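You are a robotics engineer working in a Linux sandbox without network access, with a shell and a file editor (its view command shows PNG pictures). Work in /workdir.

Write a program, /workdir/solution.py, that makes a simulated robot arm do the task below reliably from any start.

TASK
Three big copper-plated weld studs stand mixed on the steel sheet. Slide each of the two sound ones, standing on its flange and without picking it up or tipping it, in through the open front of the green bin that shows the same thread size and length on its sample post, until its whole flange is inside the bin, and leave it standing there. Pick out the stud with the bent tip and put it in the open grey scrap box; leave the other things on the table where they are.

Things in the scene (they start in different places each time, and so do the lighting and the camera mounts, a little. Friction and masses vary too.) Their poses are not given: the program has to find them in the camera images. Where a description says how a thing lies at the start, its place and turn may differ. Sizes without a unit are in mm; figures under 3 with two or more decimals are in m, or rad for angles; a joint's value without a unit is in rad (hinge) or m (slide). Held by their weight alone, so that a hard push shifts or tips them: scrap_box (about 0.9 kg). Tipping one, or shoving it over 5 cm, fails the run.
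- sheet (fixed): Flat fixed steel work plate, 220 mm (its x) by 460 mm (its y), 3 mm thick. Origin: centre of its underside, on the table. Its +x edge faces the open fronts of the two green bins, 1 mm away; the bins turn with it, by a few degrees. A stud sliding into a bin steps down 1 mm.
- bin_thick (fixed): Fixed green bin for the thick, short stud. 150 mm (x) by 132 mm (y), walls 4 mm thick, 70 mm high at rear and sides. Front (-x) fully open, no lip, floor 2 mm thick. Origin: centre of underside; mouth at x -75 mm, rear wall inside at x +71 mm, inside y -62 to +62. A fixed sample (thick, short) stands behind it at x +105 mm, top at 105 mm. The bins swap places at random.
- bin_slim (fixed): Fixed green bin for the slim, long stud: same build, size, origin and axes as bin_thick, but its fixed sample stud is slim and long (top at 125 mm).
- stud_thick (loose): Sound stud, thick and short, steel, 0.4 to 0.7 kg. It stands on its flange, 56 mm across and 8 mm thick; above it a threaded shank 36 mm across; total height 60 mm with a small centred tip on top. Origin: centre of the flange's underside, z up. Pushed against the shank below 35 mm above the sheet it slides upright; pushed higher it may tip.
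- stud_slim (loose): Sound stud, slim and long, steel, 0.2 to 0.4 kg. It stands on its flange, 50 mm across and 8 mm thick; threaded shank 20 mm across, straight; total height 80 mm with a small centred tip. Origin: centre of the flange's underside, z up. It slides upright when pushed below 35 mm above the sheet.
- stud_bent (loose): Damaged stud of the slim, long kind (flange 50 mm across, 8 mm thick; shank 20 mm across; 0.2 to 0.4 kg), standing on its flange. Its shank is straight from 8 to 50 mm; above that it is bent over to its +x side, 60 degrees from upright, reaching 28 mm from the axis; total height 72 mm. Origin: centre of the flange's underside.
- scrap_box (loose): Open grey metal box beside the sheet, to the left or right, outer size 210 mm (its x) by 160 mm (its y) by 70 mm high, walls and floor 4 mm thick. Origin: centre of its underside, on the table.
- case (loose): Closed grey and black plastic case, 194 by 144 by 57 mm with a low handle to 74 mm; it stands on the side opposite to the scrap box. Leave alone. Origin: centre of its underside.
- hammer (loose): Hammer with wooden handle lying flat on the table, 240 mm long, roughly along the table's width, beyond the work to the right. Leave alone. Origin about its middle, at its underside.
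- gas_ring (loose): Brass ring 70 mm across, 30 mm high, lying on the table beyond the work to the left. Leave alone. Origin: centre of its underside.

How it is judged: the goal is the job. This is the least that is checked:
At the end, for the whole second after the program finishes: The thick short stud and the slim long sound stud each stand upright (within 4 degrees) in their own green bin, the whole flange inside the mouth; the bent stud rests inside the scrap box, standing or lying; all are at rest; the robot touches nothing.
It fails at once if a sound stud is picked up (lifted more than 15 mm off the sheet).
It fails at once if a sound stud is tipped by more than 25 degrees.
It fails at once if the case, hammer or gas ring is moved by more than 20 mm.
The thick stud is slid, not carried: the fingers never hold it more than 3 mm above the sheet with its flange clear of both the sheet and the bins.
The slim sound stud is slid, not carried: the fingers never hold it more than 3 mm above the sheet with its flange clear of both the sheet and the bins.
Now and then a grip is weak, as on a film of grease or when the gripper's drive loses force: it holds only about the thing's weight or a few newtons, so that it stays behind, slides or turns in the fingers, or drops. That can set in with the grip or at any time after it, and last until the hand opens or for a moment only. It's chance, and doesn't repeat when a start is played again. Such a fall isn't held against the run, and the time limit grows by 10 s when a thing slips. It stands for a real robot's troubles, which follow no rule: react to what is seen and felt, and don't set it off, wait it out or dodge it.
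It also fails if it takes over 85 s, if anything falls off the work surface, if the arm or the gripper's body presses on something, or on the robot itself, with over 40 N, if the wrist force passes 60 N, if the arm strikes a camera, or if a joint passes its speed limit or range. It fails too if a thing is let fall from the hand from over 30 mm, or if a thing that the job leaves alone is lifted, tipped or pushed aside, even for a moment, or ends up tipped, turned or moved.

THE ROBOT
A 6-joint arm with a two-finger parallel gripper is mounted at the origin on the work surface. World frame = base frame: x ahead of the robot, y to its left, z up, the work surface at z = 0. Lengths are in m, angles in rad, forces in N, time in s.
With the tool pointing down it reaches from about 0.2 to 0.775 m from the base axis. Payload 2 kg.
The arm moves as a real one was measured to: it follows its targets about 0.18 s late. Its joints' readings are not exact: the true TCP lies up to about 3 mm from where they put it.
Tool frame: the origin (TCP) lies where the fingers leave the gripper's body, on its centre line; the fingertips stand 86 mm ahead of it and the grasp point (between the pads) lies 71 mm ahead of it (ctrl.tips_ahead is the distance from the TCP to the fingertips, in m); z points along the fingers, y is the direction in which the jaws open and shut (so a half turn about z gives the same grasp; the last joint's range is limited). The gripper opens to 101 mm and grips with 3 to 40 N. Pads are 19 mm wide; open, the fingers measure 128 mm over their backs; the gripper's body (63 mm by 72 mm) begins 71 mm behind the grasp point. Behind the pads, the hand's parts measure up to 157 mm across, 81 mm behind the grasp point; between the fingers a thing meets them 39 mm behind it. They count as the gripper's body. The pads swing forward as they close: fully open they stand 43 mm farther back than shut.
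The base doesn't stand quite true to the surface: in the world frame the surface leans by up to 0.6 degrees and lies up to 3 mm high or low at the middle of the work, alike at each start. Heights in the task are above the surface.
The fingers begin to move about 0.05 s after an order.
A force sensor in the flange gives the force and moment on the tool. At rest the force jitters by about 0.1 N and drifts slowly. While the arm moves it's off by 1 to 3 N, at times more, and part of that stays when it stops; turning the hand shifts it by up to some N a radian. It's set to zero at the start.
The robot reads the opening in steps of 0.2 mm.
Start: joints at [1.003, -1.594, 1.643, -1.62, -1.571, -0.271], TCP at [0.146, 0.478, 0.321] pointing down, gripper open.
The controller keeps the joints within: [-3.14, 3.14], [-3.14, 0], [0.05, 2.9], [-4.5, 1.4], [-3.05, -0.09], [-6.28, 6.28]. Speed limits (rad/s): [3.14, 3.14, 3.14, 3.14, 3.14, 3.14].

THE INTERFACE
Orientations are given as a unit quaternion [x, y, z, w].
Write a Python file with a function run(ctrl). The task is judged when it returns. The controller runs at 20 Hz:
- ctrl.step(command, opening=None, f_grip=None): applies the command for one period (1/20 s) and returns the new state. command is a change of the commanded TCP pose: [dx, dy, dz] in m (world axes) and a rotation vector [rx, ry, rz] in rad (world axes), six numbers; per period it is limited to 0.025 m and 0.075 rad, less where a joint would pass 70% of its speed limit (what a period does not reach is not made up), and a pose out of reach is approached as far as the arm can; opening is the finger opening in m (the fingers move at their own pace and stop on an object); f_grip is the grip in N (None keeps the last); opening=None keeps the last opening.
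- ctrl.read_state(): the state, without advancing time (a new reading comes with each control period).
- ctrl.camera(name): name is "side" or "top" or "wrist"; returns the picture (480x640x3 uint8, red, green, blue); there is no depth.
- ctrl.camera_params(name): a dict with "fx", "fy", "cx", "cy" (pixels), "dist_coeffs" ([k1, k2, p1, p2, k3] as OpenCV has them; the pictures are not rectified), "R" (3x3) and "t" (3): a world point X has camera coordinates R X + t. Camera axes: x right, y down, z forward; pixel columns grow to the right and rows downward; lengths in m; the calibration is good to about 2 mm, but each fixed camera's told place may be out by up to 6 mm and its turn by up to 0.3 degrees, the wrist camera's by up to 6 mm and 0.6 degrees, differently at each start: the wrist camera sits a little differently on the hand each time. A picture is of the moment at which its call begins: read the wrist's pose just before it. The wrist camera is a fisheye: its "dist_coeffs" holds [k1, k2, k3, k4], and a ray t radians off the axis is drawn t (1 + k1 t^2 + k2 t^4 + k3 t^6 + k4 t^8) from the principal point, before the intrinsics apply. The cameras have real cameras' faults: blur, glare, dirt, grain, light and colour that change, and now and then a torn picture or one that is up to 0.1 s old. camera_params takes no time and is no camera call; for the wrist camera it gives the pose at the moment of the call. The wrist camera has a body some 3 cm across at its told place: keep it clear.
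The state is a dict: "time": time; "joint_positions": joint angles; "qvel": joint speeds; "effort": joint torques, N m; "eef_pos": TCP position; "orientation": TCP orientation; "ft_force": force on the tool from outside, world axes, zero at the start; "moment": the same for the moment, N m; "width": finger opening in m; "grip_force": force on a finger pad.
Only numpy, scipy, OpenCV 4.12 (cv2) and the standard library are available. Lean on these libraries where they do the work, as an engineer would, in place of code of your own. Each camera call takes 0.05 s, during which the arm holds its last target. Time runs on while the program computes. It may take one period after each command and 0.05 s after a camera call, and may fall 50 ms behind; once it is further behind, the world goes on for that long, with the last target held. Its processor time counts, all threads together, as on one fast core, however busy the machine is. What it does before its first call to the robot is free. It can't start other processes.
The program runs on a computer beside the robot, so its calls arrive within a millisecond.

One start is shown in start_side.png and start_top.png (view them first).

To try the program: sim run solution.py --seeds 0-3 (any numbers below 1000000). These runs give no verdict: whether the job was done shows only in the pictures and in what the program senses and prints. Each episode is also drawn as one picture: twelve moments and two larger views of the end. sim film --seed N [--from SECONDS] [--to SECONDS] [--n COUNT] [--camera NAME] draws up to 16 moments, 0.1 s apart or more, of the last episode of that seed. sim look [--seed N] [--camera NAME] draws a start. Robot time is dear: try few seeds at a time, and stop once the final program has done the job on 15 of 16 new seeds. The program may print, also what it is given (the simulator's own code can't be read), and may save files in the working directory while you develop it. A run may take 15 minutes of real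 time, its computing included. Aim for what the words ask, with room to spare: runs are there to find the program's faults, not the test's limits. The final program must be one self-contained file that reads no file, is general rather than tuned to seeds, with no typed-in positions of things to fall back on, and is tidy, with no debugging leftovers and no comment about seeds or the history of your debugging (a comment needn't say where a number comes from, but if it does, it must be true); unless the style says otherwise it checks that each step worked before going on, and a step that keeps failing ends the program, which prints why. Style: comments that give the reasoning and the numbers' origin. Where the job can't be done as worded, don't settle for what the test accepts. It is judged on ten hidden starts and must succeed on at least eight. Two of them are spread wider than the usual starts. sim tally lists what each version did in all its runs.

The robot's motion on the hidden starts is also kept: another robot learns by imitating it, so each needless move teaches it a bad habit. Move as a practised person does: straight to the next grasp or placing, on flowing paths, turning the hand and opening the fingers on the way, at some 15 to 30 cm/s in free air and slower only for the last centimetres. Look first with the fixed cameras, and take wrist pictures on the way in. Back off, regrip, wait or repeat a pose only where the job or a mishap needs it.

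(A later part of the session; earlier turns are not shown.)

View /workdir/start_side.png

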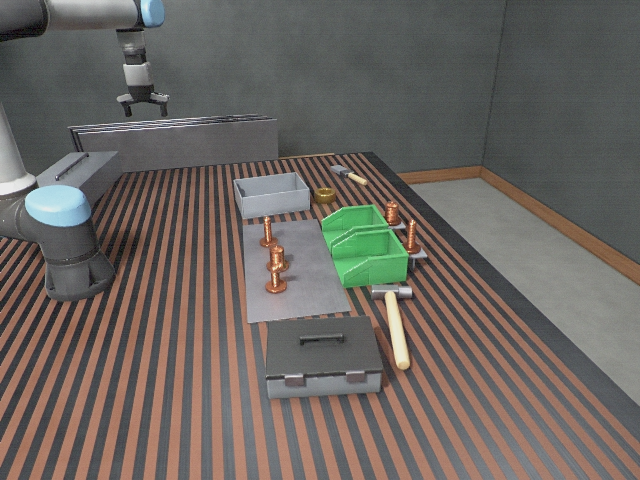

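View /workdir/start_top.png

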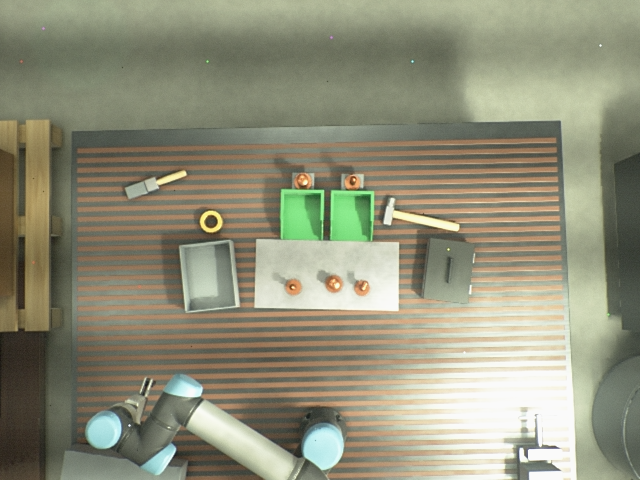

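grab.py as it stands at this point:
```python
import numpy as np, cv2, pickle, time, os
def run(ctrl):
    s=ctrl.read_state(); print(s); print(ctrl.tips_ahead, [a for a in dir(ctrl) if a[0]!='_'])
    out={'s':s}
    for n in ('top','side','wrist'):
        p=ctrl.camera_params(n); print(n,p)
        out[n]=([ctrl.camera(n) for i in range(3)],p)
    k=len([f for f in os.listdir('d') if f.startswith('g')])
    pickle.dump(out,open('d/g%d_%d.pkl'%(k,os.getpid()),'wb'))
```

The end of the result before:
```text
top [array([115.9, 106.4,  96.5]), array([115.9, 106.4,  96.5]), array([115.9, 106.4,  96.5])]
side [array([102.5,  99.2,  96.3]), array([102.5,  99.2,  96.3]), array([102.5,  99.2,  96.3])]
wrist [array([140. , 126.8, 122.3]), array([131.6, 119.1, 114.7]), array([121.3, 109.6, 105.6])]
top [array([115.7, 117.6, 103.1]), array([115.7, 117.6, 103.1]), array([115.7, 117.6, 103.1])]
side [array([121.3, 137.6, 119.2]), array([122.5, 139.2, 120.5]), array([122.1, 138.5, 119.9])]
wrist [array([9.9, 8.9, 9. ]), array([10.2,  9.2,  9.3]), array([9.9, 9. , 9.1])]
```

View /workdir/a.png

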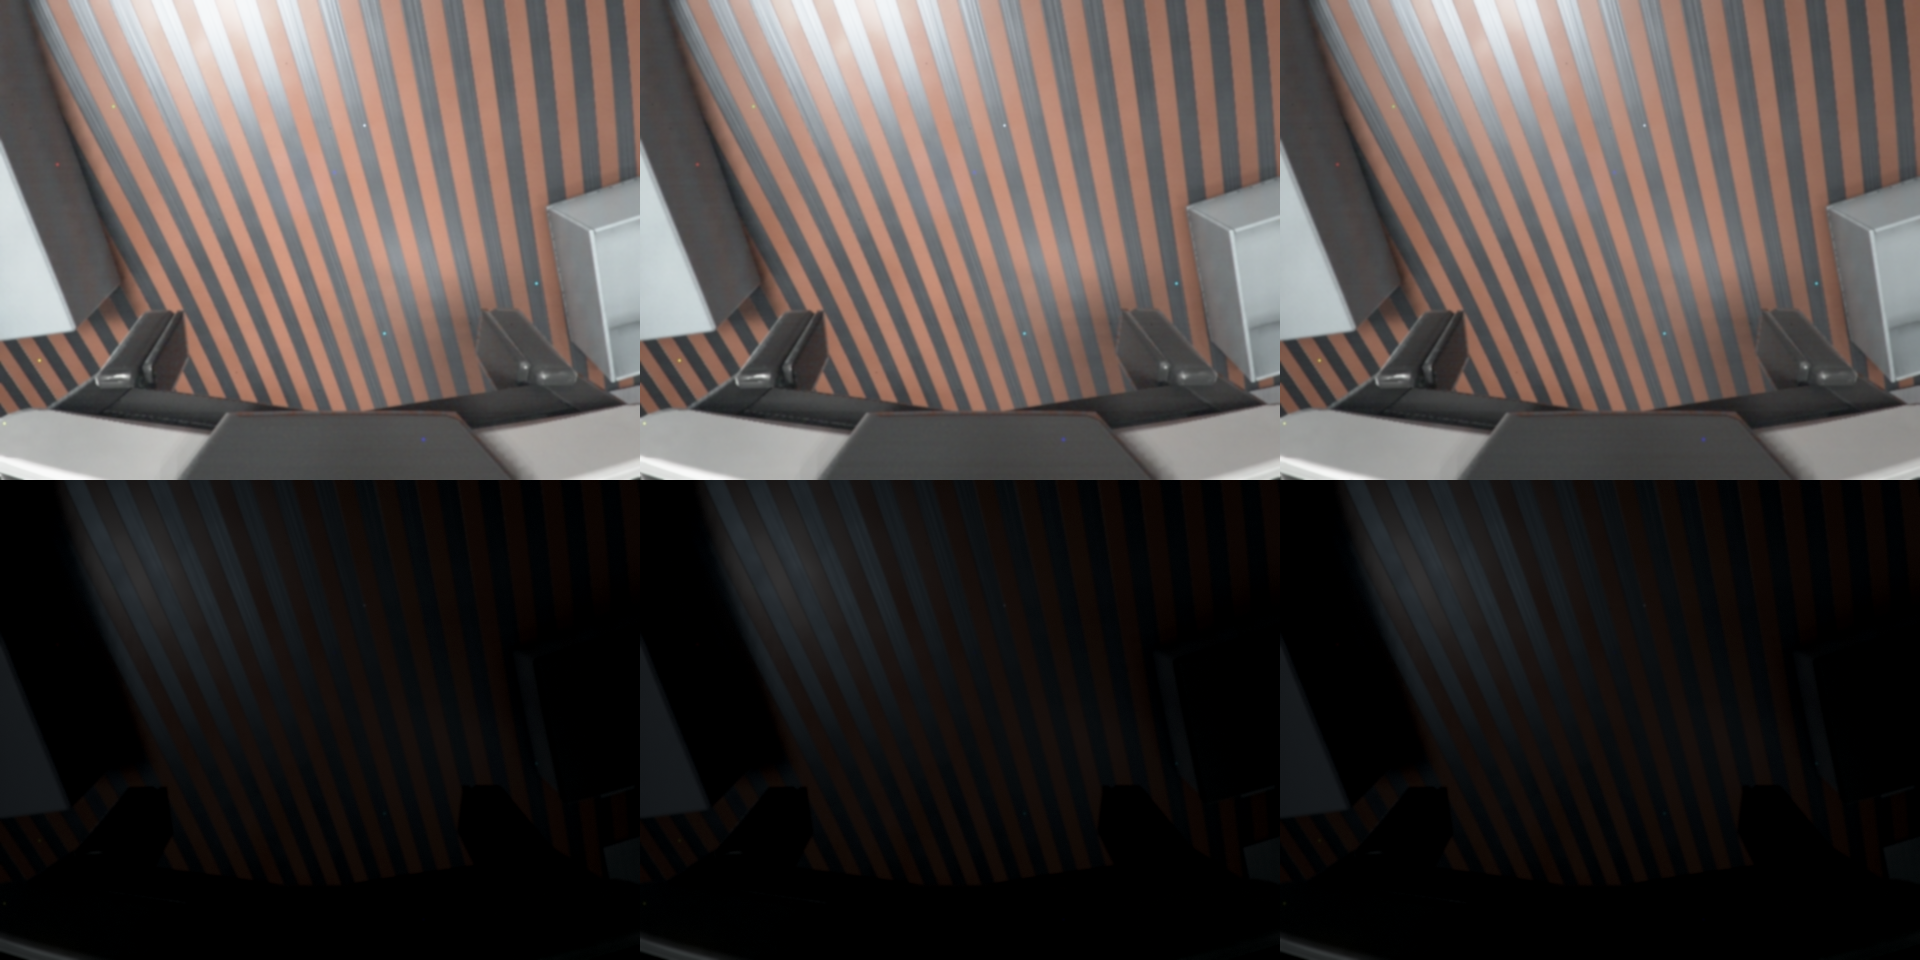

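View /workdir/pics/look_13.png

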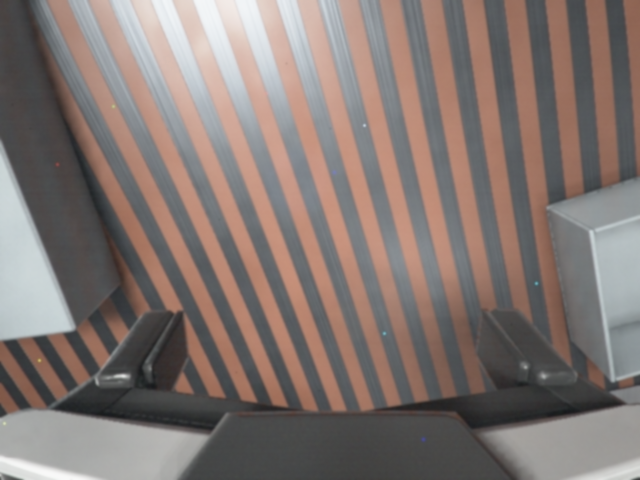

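```bash
cd /workdir; rm d/g*; cat > grab.py <<'E'
import numpy as np, cv2, pickle, time, os
from scipy.spatial.transform import Rotation as Ro
def run(ctrl):
    s=ctrl.read_state()
    out={'w':[],'log':[]}
    fr={'top':[],'side':[]}
    for i in range(4):
        for n in fr: fr[n].append(ctrl.camera(n))
    for n in fr: out[n]=(fr[n],ctrl.camera_params(n))
    p0=s['eef_pos'].copy(); p1=np.array([0.46,0.02,0.23]); cur=p0.copy()
    N=50
    for i in range(N+16):
        u=min(1,(i+1)/N); u=u*u*(3-2*u)
        p=p0+(p1-p0)*u
        s=ctrl.step(np.r_[p-cur,0,0,0],opening=0.06 if i>10 else None); cur=p
        out['log'].append((cur.copy(),s))
        if i%6==5 and i>15:
            s=ctrl.read_state(); P=ctrl.camera_params('wrist'); out['w'].append((ctrl.camera('wrist'),P,s))
    name='d/g_%.5f.pkl'%(-out['top'][1]['t'][0]); print(name)
    pickle.dump(out,open(name,'wb'))
E
sim run grab.py --seeds 0-19 > g.log; grep -E "^seed|d/g" g.log | paste - - | awk '{gsub(":","",$2); print "mv "$NF" d/s"$2".pkl"}' | sh; ls d; head -5 g.log
python3 -c "
import cv2,numpy as np,pickle
L=[]
for i in range(20):
    d=pickle.load(open('d/s%d.pkl'%i,'rb'))
    L.append(cv2.resize(d['w'][-1][0][...,::-1],None,fx=.6,fy=.6,interpolation=cv2.INTER_AREA))
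    print(i,[int(w[0].mean()) for w in d['w']],[int(x.mean()) for x in d['top'][0]],[int(x.mean()) for x in d['side'][0]],[round(np.abs(d['top'][0][k].astype(float)-d['top'][0][k+1]).mean(),1) for k in range(3)])
cv2.imwrite('a.png',np.vstack([np.hstack(L[i:i+5]) for i in range(0,20,5)]))
"
```

View /workdir/a.png

```text
s0.pkl
s1.pkl
s10.pkl
s11.pkl
s12.pkl
s13.pkl
s14.pkl
s15.pkl
s16.pkl
s17.pkl
s18.pkl
s19.pkl
s2.pkl
s3.pkl
s4.pkl
s5.pkl
s6.pkl
s7.pkl
s8.pkl
s9.pkl
seed 0: ran (5.45 s)
  peaks (forces smoothed over 0.04 s; joint_speed as a share of its limit): {'wrist_N': 1.29, 'joint_speed': 0.26}
  printed:
    d/g_0.03435.pkl
seed 1: ran (5.45 s)
Traceback (most recent call last):
  File "<string>", line 5, in <module>
    d=pickle.load(open('d/s%d.pkl'%i,'rb'))
_pickle.UnpicklingError: A load persistent id instruction was encountered, but no persistent_load function was specified.
```

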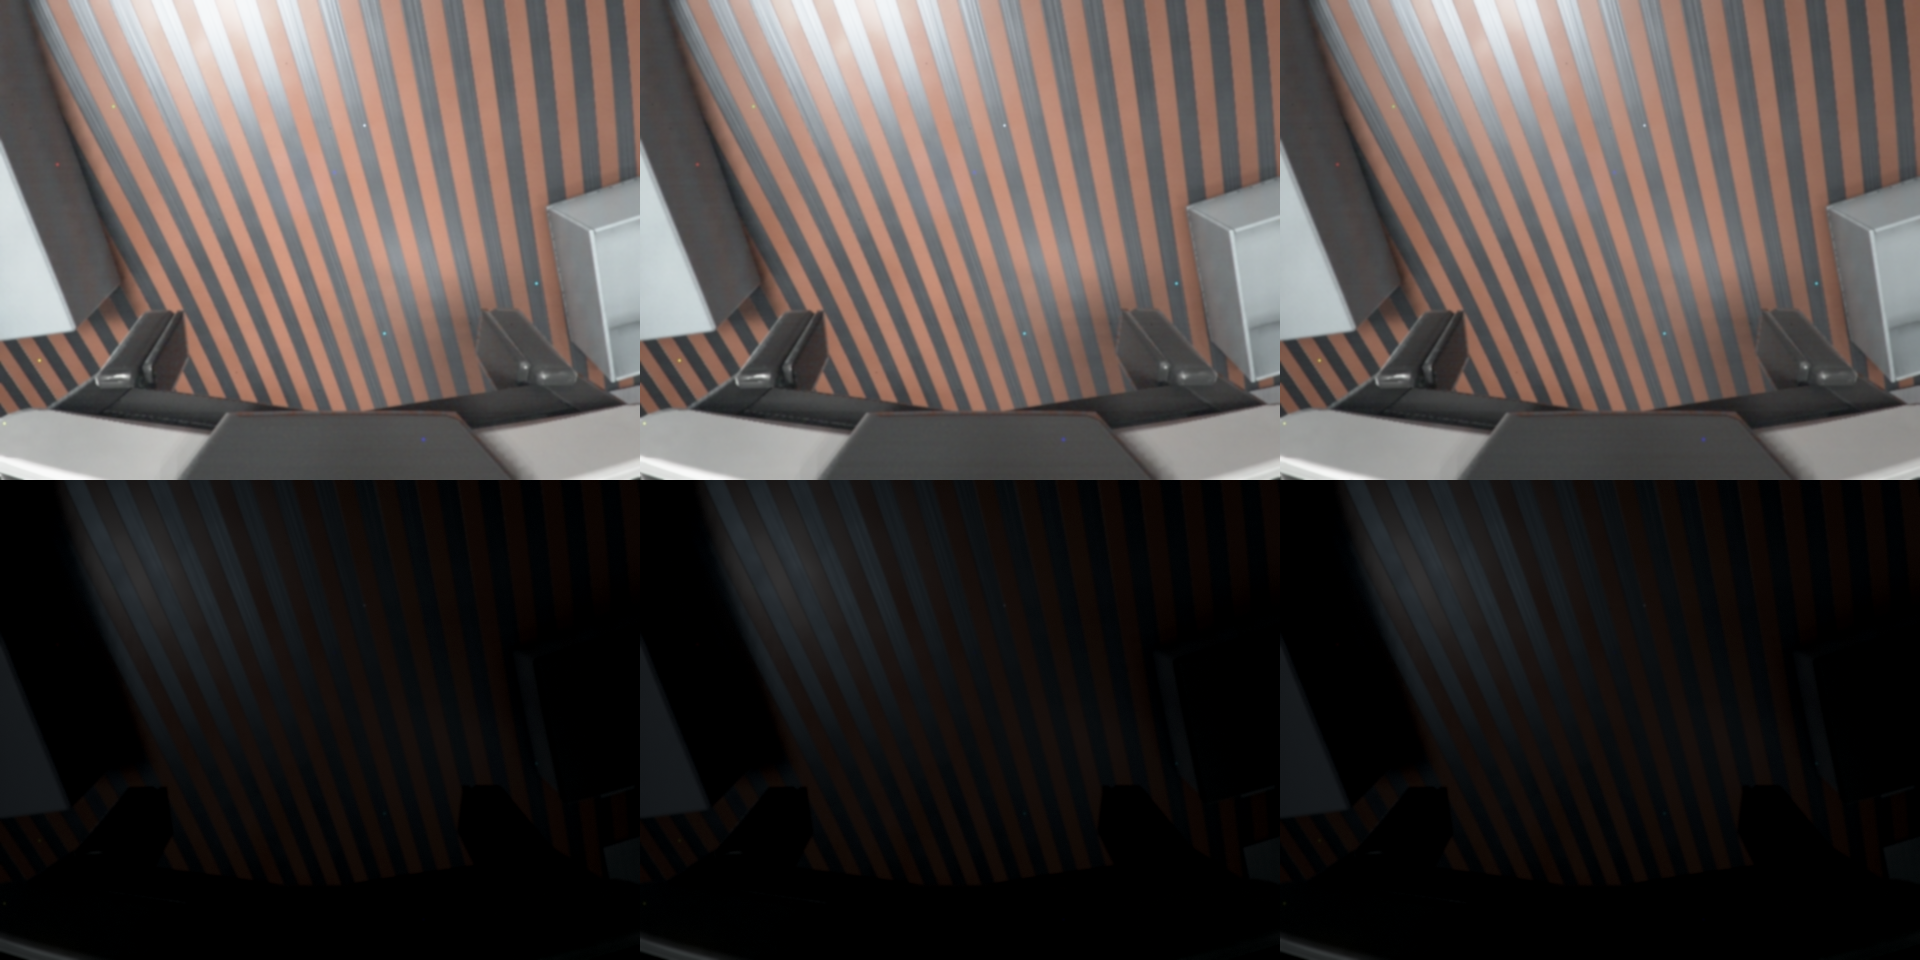

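```bash
cd /workdir; ls -l d; cat g.log | head -40; python3 -c "
import pickle
for i in range(20):
    try: pickle.load(open('d/s%d.pkl'%i,'rb')); print(i,'ok')
    except Exception as e: print(i,e)
"
```

```text
total 170704
-rw-r--r-- 1 agent agent  1800580 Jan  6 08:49 s0.pkl
-rw-r--r-- 1 agent agent 15713250 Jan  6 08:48 s1.pkl
-rw-r--r-- 1 agent agent  1768498 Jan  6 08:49 s10.pkl
-rw-r--r-- 1 agent agent 15713250 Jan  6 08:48 s11.pkl
-rw-r--r-- 1 agent agent  1731154 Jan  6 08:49 s12.pkl
-rw-r--r-- 1 agent agent 15713250 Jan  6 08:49 s13.pkl
-rw-r--r-- 1 agent agent  1673007 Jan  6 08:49 s14.pkl
-rw-r--r-- 1 agent agent 15713250 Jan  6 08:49 s15.pkl
-rw-r--r-- 1 agent agent  1803855 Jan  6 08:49 s16.pkl
-rw-r--r-- 1 agent agent 15713250 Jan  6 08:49 s17.pkl
-rw-r--r-- 1 agent agent  1775433 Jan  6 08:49 s18.pkl
-rw-r--r-- 1 agent agent 15713250 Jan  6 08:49 s19.pkl
-rw-r--r-- 1 agent agent  1748070 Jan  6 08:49 s2.pkl
-rw-r--r-- 1 agent agent 15713250 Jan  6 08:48 s3.pkl
-rw-r--r-- 1 agent agent  1893240 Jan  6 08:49 s4.pkl
-rw-r--r-- 1 agent agent 15713250 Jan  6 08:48 s5.pkl
-rw-r--r-- 1 agent agent  1736071 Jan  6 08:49 s6.pkl
-rw-r--r-- 1 agent agent 15713250 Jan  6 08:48 s7.pkl
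-rw-r--r-- 1 agent agent  1690679 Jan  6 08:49 s8.pkl
-rw-r--r-- 1 agent agent 15713250 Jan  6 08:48 s9.pkl
seed 0: ran (5.45 s)
  peaks (forces smoothed over 0.04 s; joint_speed as a share of its limit): {'wrist_N': 1.29, 'joint_speed': 0.26}
  printed:
    d/g_0.03435.pkl
seed 1: ran (5.45 s)
  peaks (forces smoothed over 0.04 s; joint_speed as a share of its limit): {'wrist_N': 1.29, 'joint_speed': 0.26}
  printed:
    d/g_0.04113.pkl
seed 2: ran (5.45 s)
  peaks (forces smoothed over 0.04 s; joint_speed as a share of its limit): {'wrist_N': 1.29, 'joint_speed': 0.26}
  printed:
    d/g_0.00217.pkl
seed 3: ran (5.45 s)
  peaks (forces smoothed over 0.04 s; joint_speed as a share of its limit): {'wrist_N': 1.29, 'joint_speed': 0.26}
  printed:
    d/g_0.04528.pkl
seed 4: ran (5.45 s)
  peaks (forces smoothed over 0.04 s; joint_speed as a share of its limit): {'wrist_N': 1.29, 'joint_speed': 0.26}
  printed:
    d/g_0.02072.pkl
seed 5: ran (5.45 s)
  peaks (forces smoothed over 0.04 s; joint_speed as a share of its limit): {'wrist_N': 1.29, 'joint_speed': 0.26}
  printed:
    d/g_0.03366.pkl
seed 6: ran (5.45 s)
  peaks (forces smoothed over 0.04 s; joint_speed as a share of its limit): {'wrist_N': 1.29, 'joint_speed': 0.26}
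  printed:
    d/g_0.05042.pkl
seed 7: ran (5.45 s)
  peaks (forces smoothed over 0.04 s; joint_speed as a share of its limit): {'wrist_N': 1.29, 'joint_speed': 0.26}
  printed:
    d/g_0.02769.pkl
seed 8: ran (5.45 s)
  peaks (forces smoothed over 0.04 s; joint_speed as a share of its limit): {'wrist_N': 1.29, 'joint_speed': 0.26}
  printed:
    d/g_0.03897.pkl
seed 9: ran (5.45 s)
  peaks (forces smoothed over 0.04 s; joint_speed as a share of its limit): {'wrist_N': 1.29, 'joint_speed': 0.26}
  printed:
    d/g_0.02492.pkl
0 A load persistent id instruction was encountered, but no persistent_load function was specified.
1 ok
2 A load persistent id instruction was encountered, but no persistent_load function was specified.
3 ok
4 A load persistent id instruction was encountered, but no persistent_load function was specified.
5 ok
6 A load persistent id instruction was encountered, but no persistent_load function was specified.
7 ok
8 A load persistent id instruction was encountered, but no persistent_load function was specified.
9 ok
10 A load persistent id instruction was encountered, but no persistent_load function was specified.
11 ok
12 A load persistent id instruction was encountered, but no persistent_load function was specified.
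13 ok
14 A load persistent id instruction was encountered, but no persistent_load function was specified.
15 ok
16 A load persistent id instruction was encountered, but no persistent_load function was specified.
17 ok
18 A load persistent id instruction was encountered, but no persistent_load function was specified.
19 ok
```

```bash
cd /workdir; tail -24 g.log; ls pics
```

```text
  peaks (forces smoothed over 0.04 s; joint_speed as a share of its limit): {'wrist_N': 1.29, 'joint_speed': 0.26}
  printed:
    d/g_0.03246.pkl
seed 0 drawn, picture: /workdir/pics/film_22_0.png
seed 1 drawn, picture: /workdir/pics/film_22_1.png
seed 2 drawn, picture: /workdir/pics/film_22_2.png
seed 3 drawn, picture: /workdir/pics/film_22_3.png
seed 4 drawn, picture: /workdir/pics/film_22_4.png
seed 5 drawn, picture: /workdir/pics/film_22_5.png
seed 6 drawn, picture: /workdir/pics/film_22_6.png
seed 7 drawn, picture: /workdir/pics/film_22_7.png
seed 8 drawn, picture: /workdir/pics/film_22_8.png
seed 9 drawn, picture: /workdir/pics/film_22_9.png
seed 10 drawn, picture: /workdir/pics/film_22_10.png
seed 11 drawn, picture: /workdir/pics/film_22_11.png
seed 12 drawn, picture: /workdir/pics/film_22_12.png
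seed 13 drawn, picture: /workdir/pics/film_22_13.png
seed 14 drawn, picture: /workdir/pics/film_22_14.png
seed 15 drawn, picture: /workdir/pics/film_22_15.png
seed 16 drawn, picture: /workdir/pics/film_22_16.png
seed 17 drawn, picture: /workdir/pics/film_22_17.png
seed 18 drawn, picture: /workdir/pics/film_22_18.png
seed 19 drawn, picture: /workdir/pics/film_22_19.png
20 run
film_22_0.png
film_22_10.png
film_22_12.png
film_22_14.png
film_22_16.png
film_22_18.png
film_22_2.png
film_22_4.png
film_22_6.png
film_22_8.png
look_1.png
look_10.png
look_11.png
look_12.png
look_13.png
look_2.png
look_3.png
look_4.png
look_5.png
look_6.png
look_7.png
look_8.png
look_9.png
```

```bash
cd /workdir; for i in 0 2 4 6 8 10 12 14 16 18; do mv d/s$i.pkl pics/film_22_$((i+1)).png; done
python3 -c "
import cv2,numpy as np,pickle
L=[]
for i in range(1,20,2):
    d=pickle.load(open('d/s%d.pkl'%i,'rb'))
    L.append(cv2.resize(d['w'][-1][0][...,::-1],None,fx=.75,fy=.75,interpolation=cv2.INTER_AREA))
    print(i,[int(w[0].mean()) for w in d['w']],[int(x.mean()) for x in d['top'][0]],[int(x.mean()) for x in d['side'][0]],[float(round(np.abs(d['top'][0][k].astype(float)-d['top'][0][k+1]).mean(),1)) for k in range(3)])
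L+=[L[0]*0]*2
cv2.imwrite('a.png',np.vstack([np.hstack(L[i:i+4]) for i in range(0,12,4)]))
d=pickle.load(open('d/s3.pkl','rb'))
cv2.imwrite('b.png',np.vstack([np.hstack([w[0][...,::-1] for w in d['w'][k:k+3]]) for k in (1,4)]))
for c,s in d['log'][::3]: print(round(s['time'],2),c.round(4),s['eef_pos'].round(4),s['width'],s['ft_force'].round(2))
"
```

View /workdir/a.png

View /workdir/b.png

View /workdir/pics/film_22_3.png

```text
1 [14, 12, 10, 8, 10, 10, 10, 11, 10] [112, 112, 112, 112] [126, 126, 126, 127] [2.1, 2.1, 2.1]
3 [47, 52, 41, 39, 40, 37, 39, 38, 37] [94, 94, 94, 94] [87, 87, 87, 87] [2.7, 2.7, 2.7]
5 [9, 9, 11, 6, 6, 7, 7, 7, 7] [123, 123, 123, 123] [135, 135, 135, 135] [2.0, 2.0, 2.0]
7 [63, 58, 60, 55, 52, 49, 42, 51, 48] [101, 101, 101, 101] [126, 125, 126, 127] [2.3, 2.3, 2.3]
9 [98, 110, 99, 95, 91, 95, 78, 99, 100] [150, 150, 150, 150] [102, 101, 101, 101] [8.4, 8.4, 8.5]
11 [139, 137, 132, 128, 127, 121, 119, 115, 115] [168, 166, 165, 167] [127, 127, 134, 138] [16.0, 16.6, 16.5]
13 [119, 96, 107, 106, 98, 95, 96, 91, 96] [77, 77, 77, 77] [79, 79, 79, 78] [4.6, 4.6, 4.6]
15 [56, 69, 71, 69, 79, 95, 92, 108, 99] [95, 95, 95, 95] [100, 100, 101, 101] [2.5, 2.5, 2.5]
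17 [27, 26, 25, 22, 26, 22, 21, 22, 21] [109, 109, 109, 109] [96, 96, 96, 96] [3.7, 3.7, 3.6]
19 [15, 17, 14, 13, 12, 12, 12, 9, 11] [87, 87, 87, 87] [98, 98, 98, 98] [2.4, 2.4, 2.4]
0.45 [0.1466 0.4776 0.3211] [0.1462 0.4781 0.3212] 0.100716 [-0.18  0.07 -0.13]
0.6 [0.1519 0.4698 0.3195] [0.1471 0.4768 0.3209] 0.100716 [-0.48  0.6   0.02]
0.75 [0.1629 0.4537 0.3163] [0.1522 0.4695 0.3195] 0.100716 [-0.35  0.6  -0.21]
0.9 [0.1788 0.4305 0.3117] [0.1627 0.4545 0.3165] 0.100716 [-0.19  1.28 -0.69]
1.05 [0.1988 0.4013 0.3059] [0.1781 0.4323 0.3122] 0.0981 [-0.46  0.93 -1.34]
1.2 [0.222  0.3674 0.2992] [0.1977 0.4041 0.3066] 0.084802 [-0.45  0.06 -0.67]
1.4 [0.2477 0.33   0.2917] [0.2275 0.3608 0.2979] 0.060168000000000006 [ 0.61 -1.04 -0.95]
1.55 [0.275  0.2901 0.2838] [0.2476 0.3316 0.2922] 0.05995 [-0.11 -0.69 -0.41]
1.75 [0.3031 0.2491 0.2756] [0.2811 0.2831 0.2823] 0.05995 [ 1.01 -1.51  0.18]
1.9 [0.3312 0.208  0.2674] [0.3027 0.2514 0.2761] 0.05995 [-0.49 -0.42 -1.19]
2.1 [0.3585 0.1682 0.2595] [0.3369 0.2018 0.266 ] 0.05995 [-0.66 -1.19 -0.32]
2.25 [0.3842 0.1307 0.252 ] [0.3578 0.1709 0.26  ] 0.05995 [0.09 0.42 0.03]
2.45 [0.4074 0.0968 0.2453] [0.3887 0.1257 0.251 ] 0.05995 [ 0.16 -1.33 -0.35]
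2.6 [0.4274 0.0676 0.2395] [0.4064 0.0995 0.2458] 0.05995 [-0.1   0.25 -1.15]
2.8 [0.4433 0.0444 0.2349] [0.4301 0.0645 0.2388] 0.05995 [ 0.49 -1.49 -0.98]
2.95 [0.4543 0.0283 0.2317] [0.4421 0.0466 0.2353] 0.05995 [-0.47 -0.11 -0.9 ]
3.15 [0.4596 0.0205 0.2301] [0.4547 0.0279 0.2315] 0.05995 [-0.03 -0.37 -0.4 ]
3.3 [0.46 0.02 0.23] [0.4586 0.022  0.2304] 0.05995 [ 0.11 -0.42 -0.48]
3.5 [0.46 0.02 0.23] [0.4598 0.0202 0.23  ] 0.05995 [-0.33 -0.14 -0.54]
3.65 [0.46 0.02 0.23] [0.46 0.02 0.23] 0.05995 [-0.27 -0.3  -0.4 ]
3.85 [0.46 0.02 0.23] [0.46 0.02 0.23] 0.05995 [-0.4  -0.28 -0.37]
4.0 [0.46 0.02 0.23] [0.46 0.02 0.23] 0.05995 [-0.37  0.09 -0.31]
```

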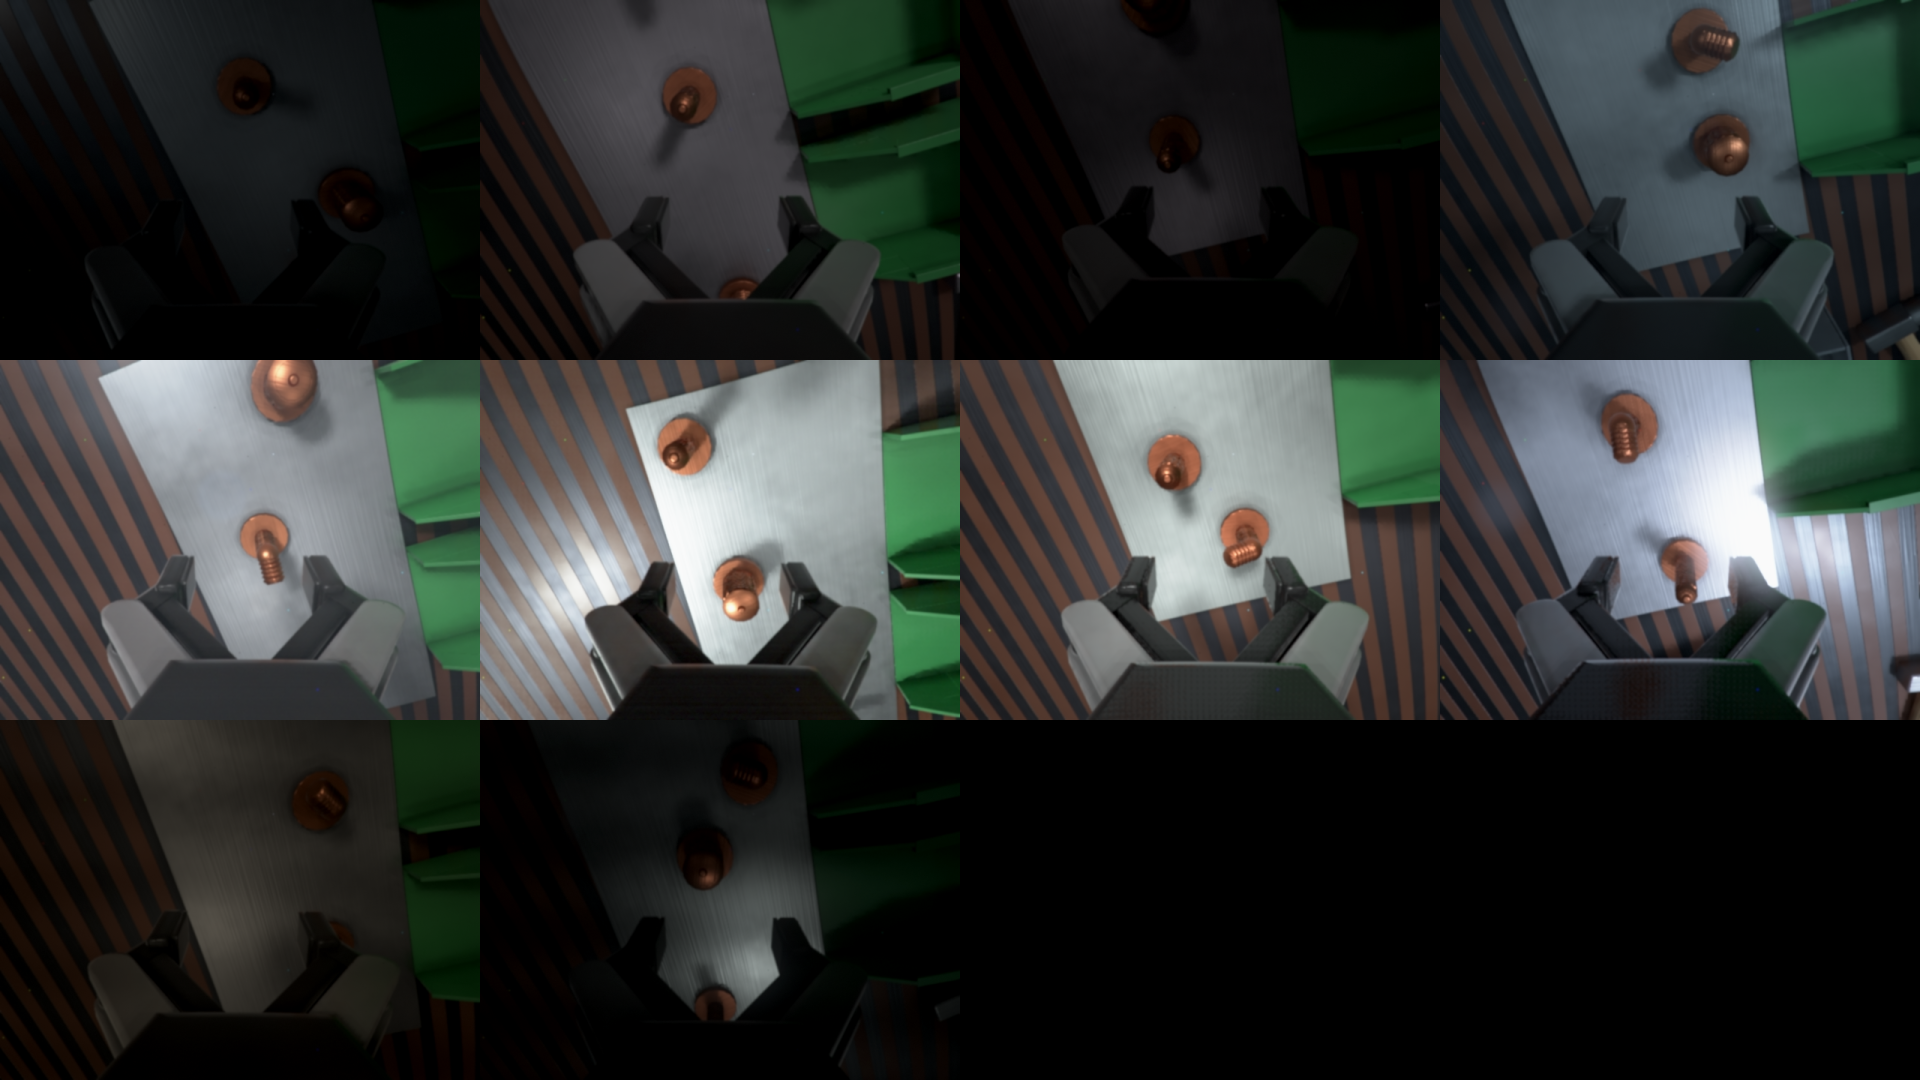

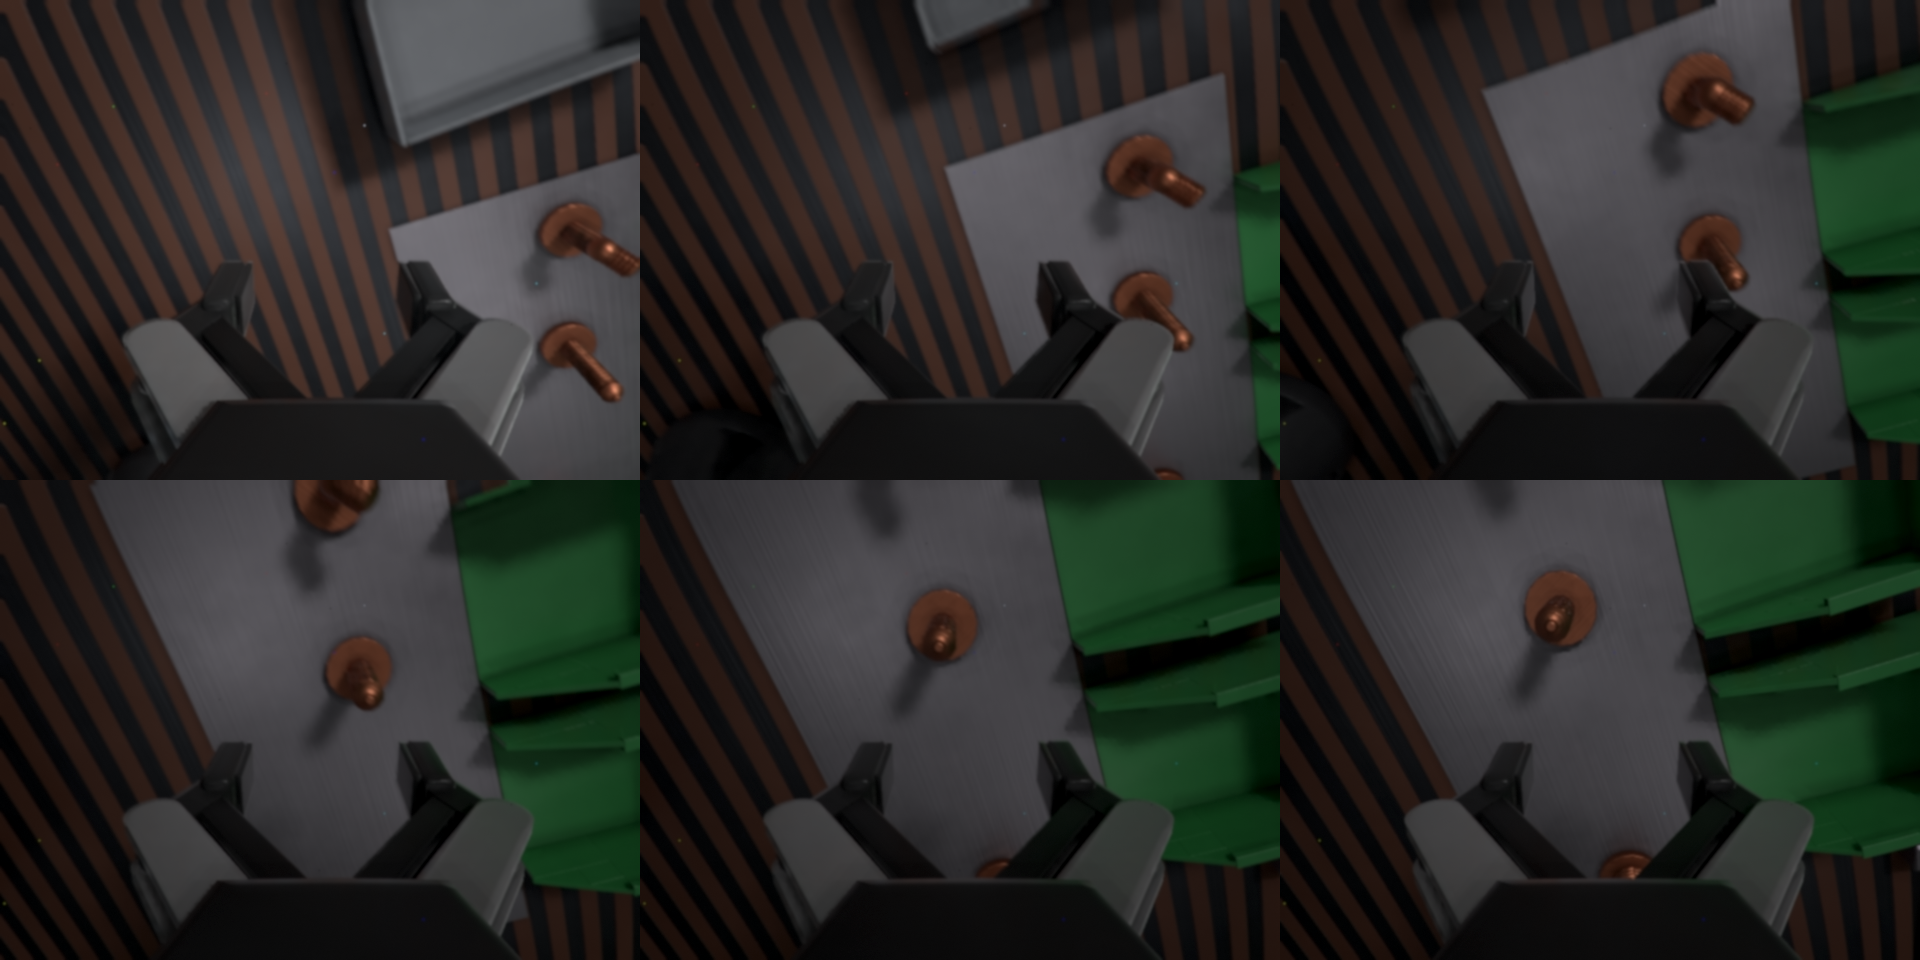

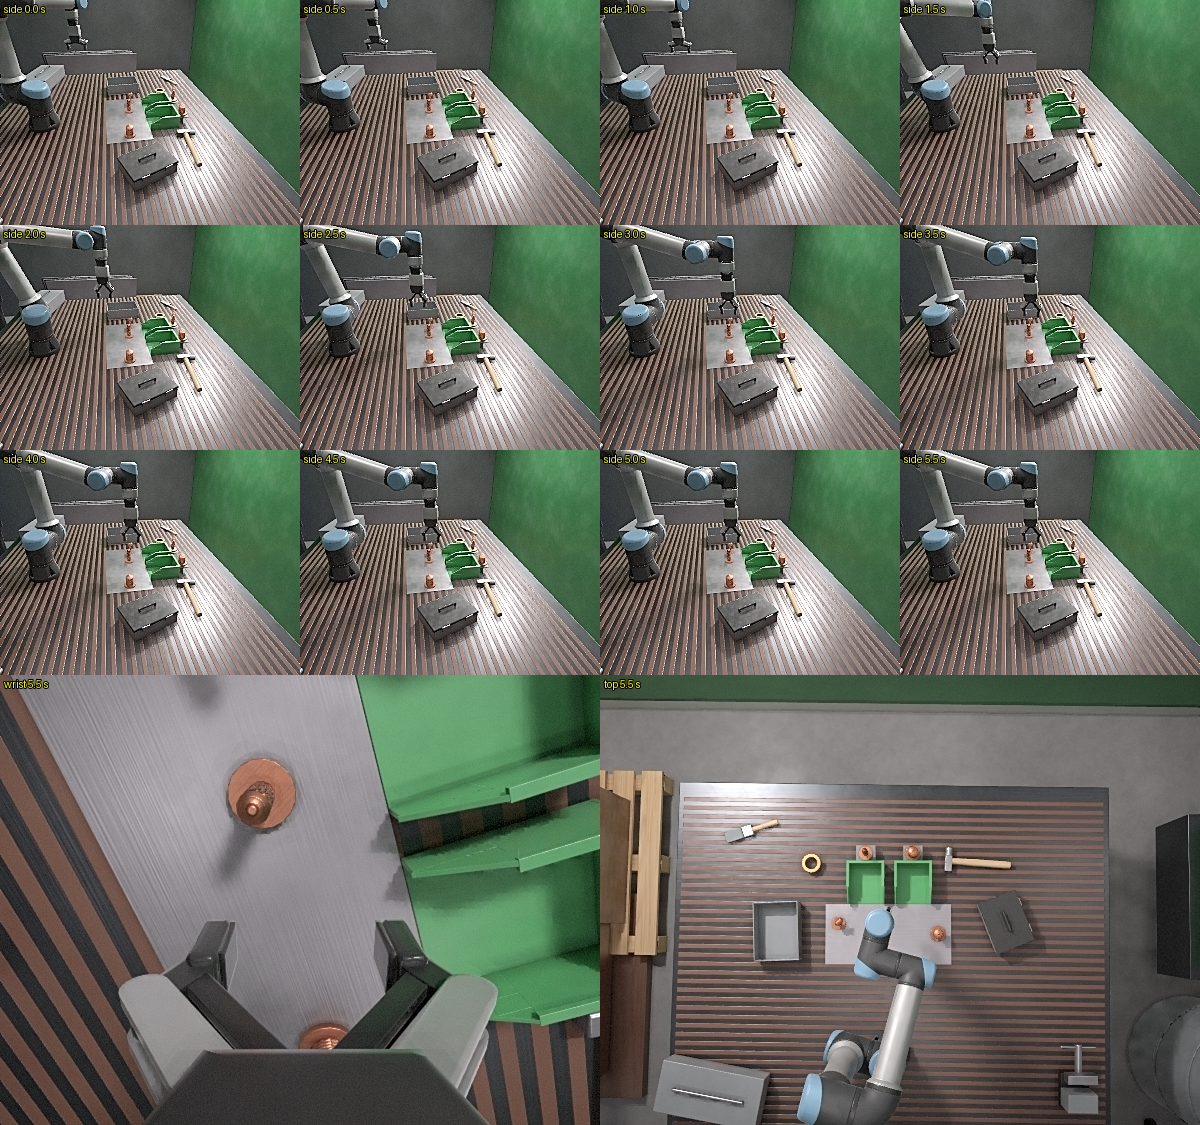

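```bash
cd /workdir; cat > t1.py <<'E'
import cv2,numpy as np,pickle
L=[];M=[]
def rect(img,P,z):
    xs=np.arange(0.85,0.25,-0.002); ys=np.arange(0.62,-0.62,-0.002)
    X,Y=np.meshgrid(xs,ys,indexing='ij')
    c=np.stack([X,Y,X*0+z],-1)@P['R'].T+P['t']
    return cv2.remap(img,(P['fx']*c[...,0]/c[...,2]+P['cx']).astype('f4'),(P['fy']*c[...,1]/c[...,2]+P['cy']).astype('f4'),cv2.INTER_LINEAR)
for i in (1,5,19,17):
    d=pickle.load(open('d/s%d.pkl'%i,'rb'))
    im=cv2.GaussianBlur(d['w'][-1][0].astype('f4'),(0,0),1)
    L.append(np.sqrt(im/np.percentile(im,99))[...,::-1]*255)
    c=(im[...,0]-im[...,2])/(im.sum(2)+3)
    M.append(cv2.cvtColor(128+c*250,cv2.COLOR_GRAY2BGR))
cv2.imwrite('a.png',cv2.resize(np.vstack([np.hstack(L),np.hstack(M)]).clip(0,255),None,fx=.75,fy=.75))
L=[]
for i in range(1,20,2):
    d=pickle.load(open('d/s%d.pkl'%i,'rb'))
    L.append(rect(np.mean(d['top'][0],0).astype('f4'),d['top'][1],0)[...,::-1])
L+=[L[0]*0]*2
cv2.imwrite('b.png',np.vstack([np.hstack(L[i:i+3]) for i in range(0,12,3)]))
E
python3 t1.py
```

View /workdir/a.png

View /workdir/b.png

```text
[ WARN:0@0.713] global loadsave.cpp:1063 imwrite_ Unsupported depth image for selected encoder is fallbacked to CV_8U.
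```

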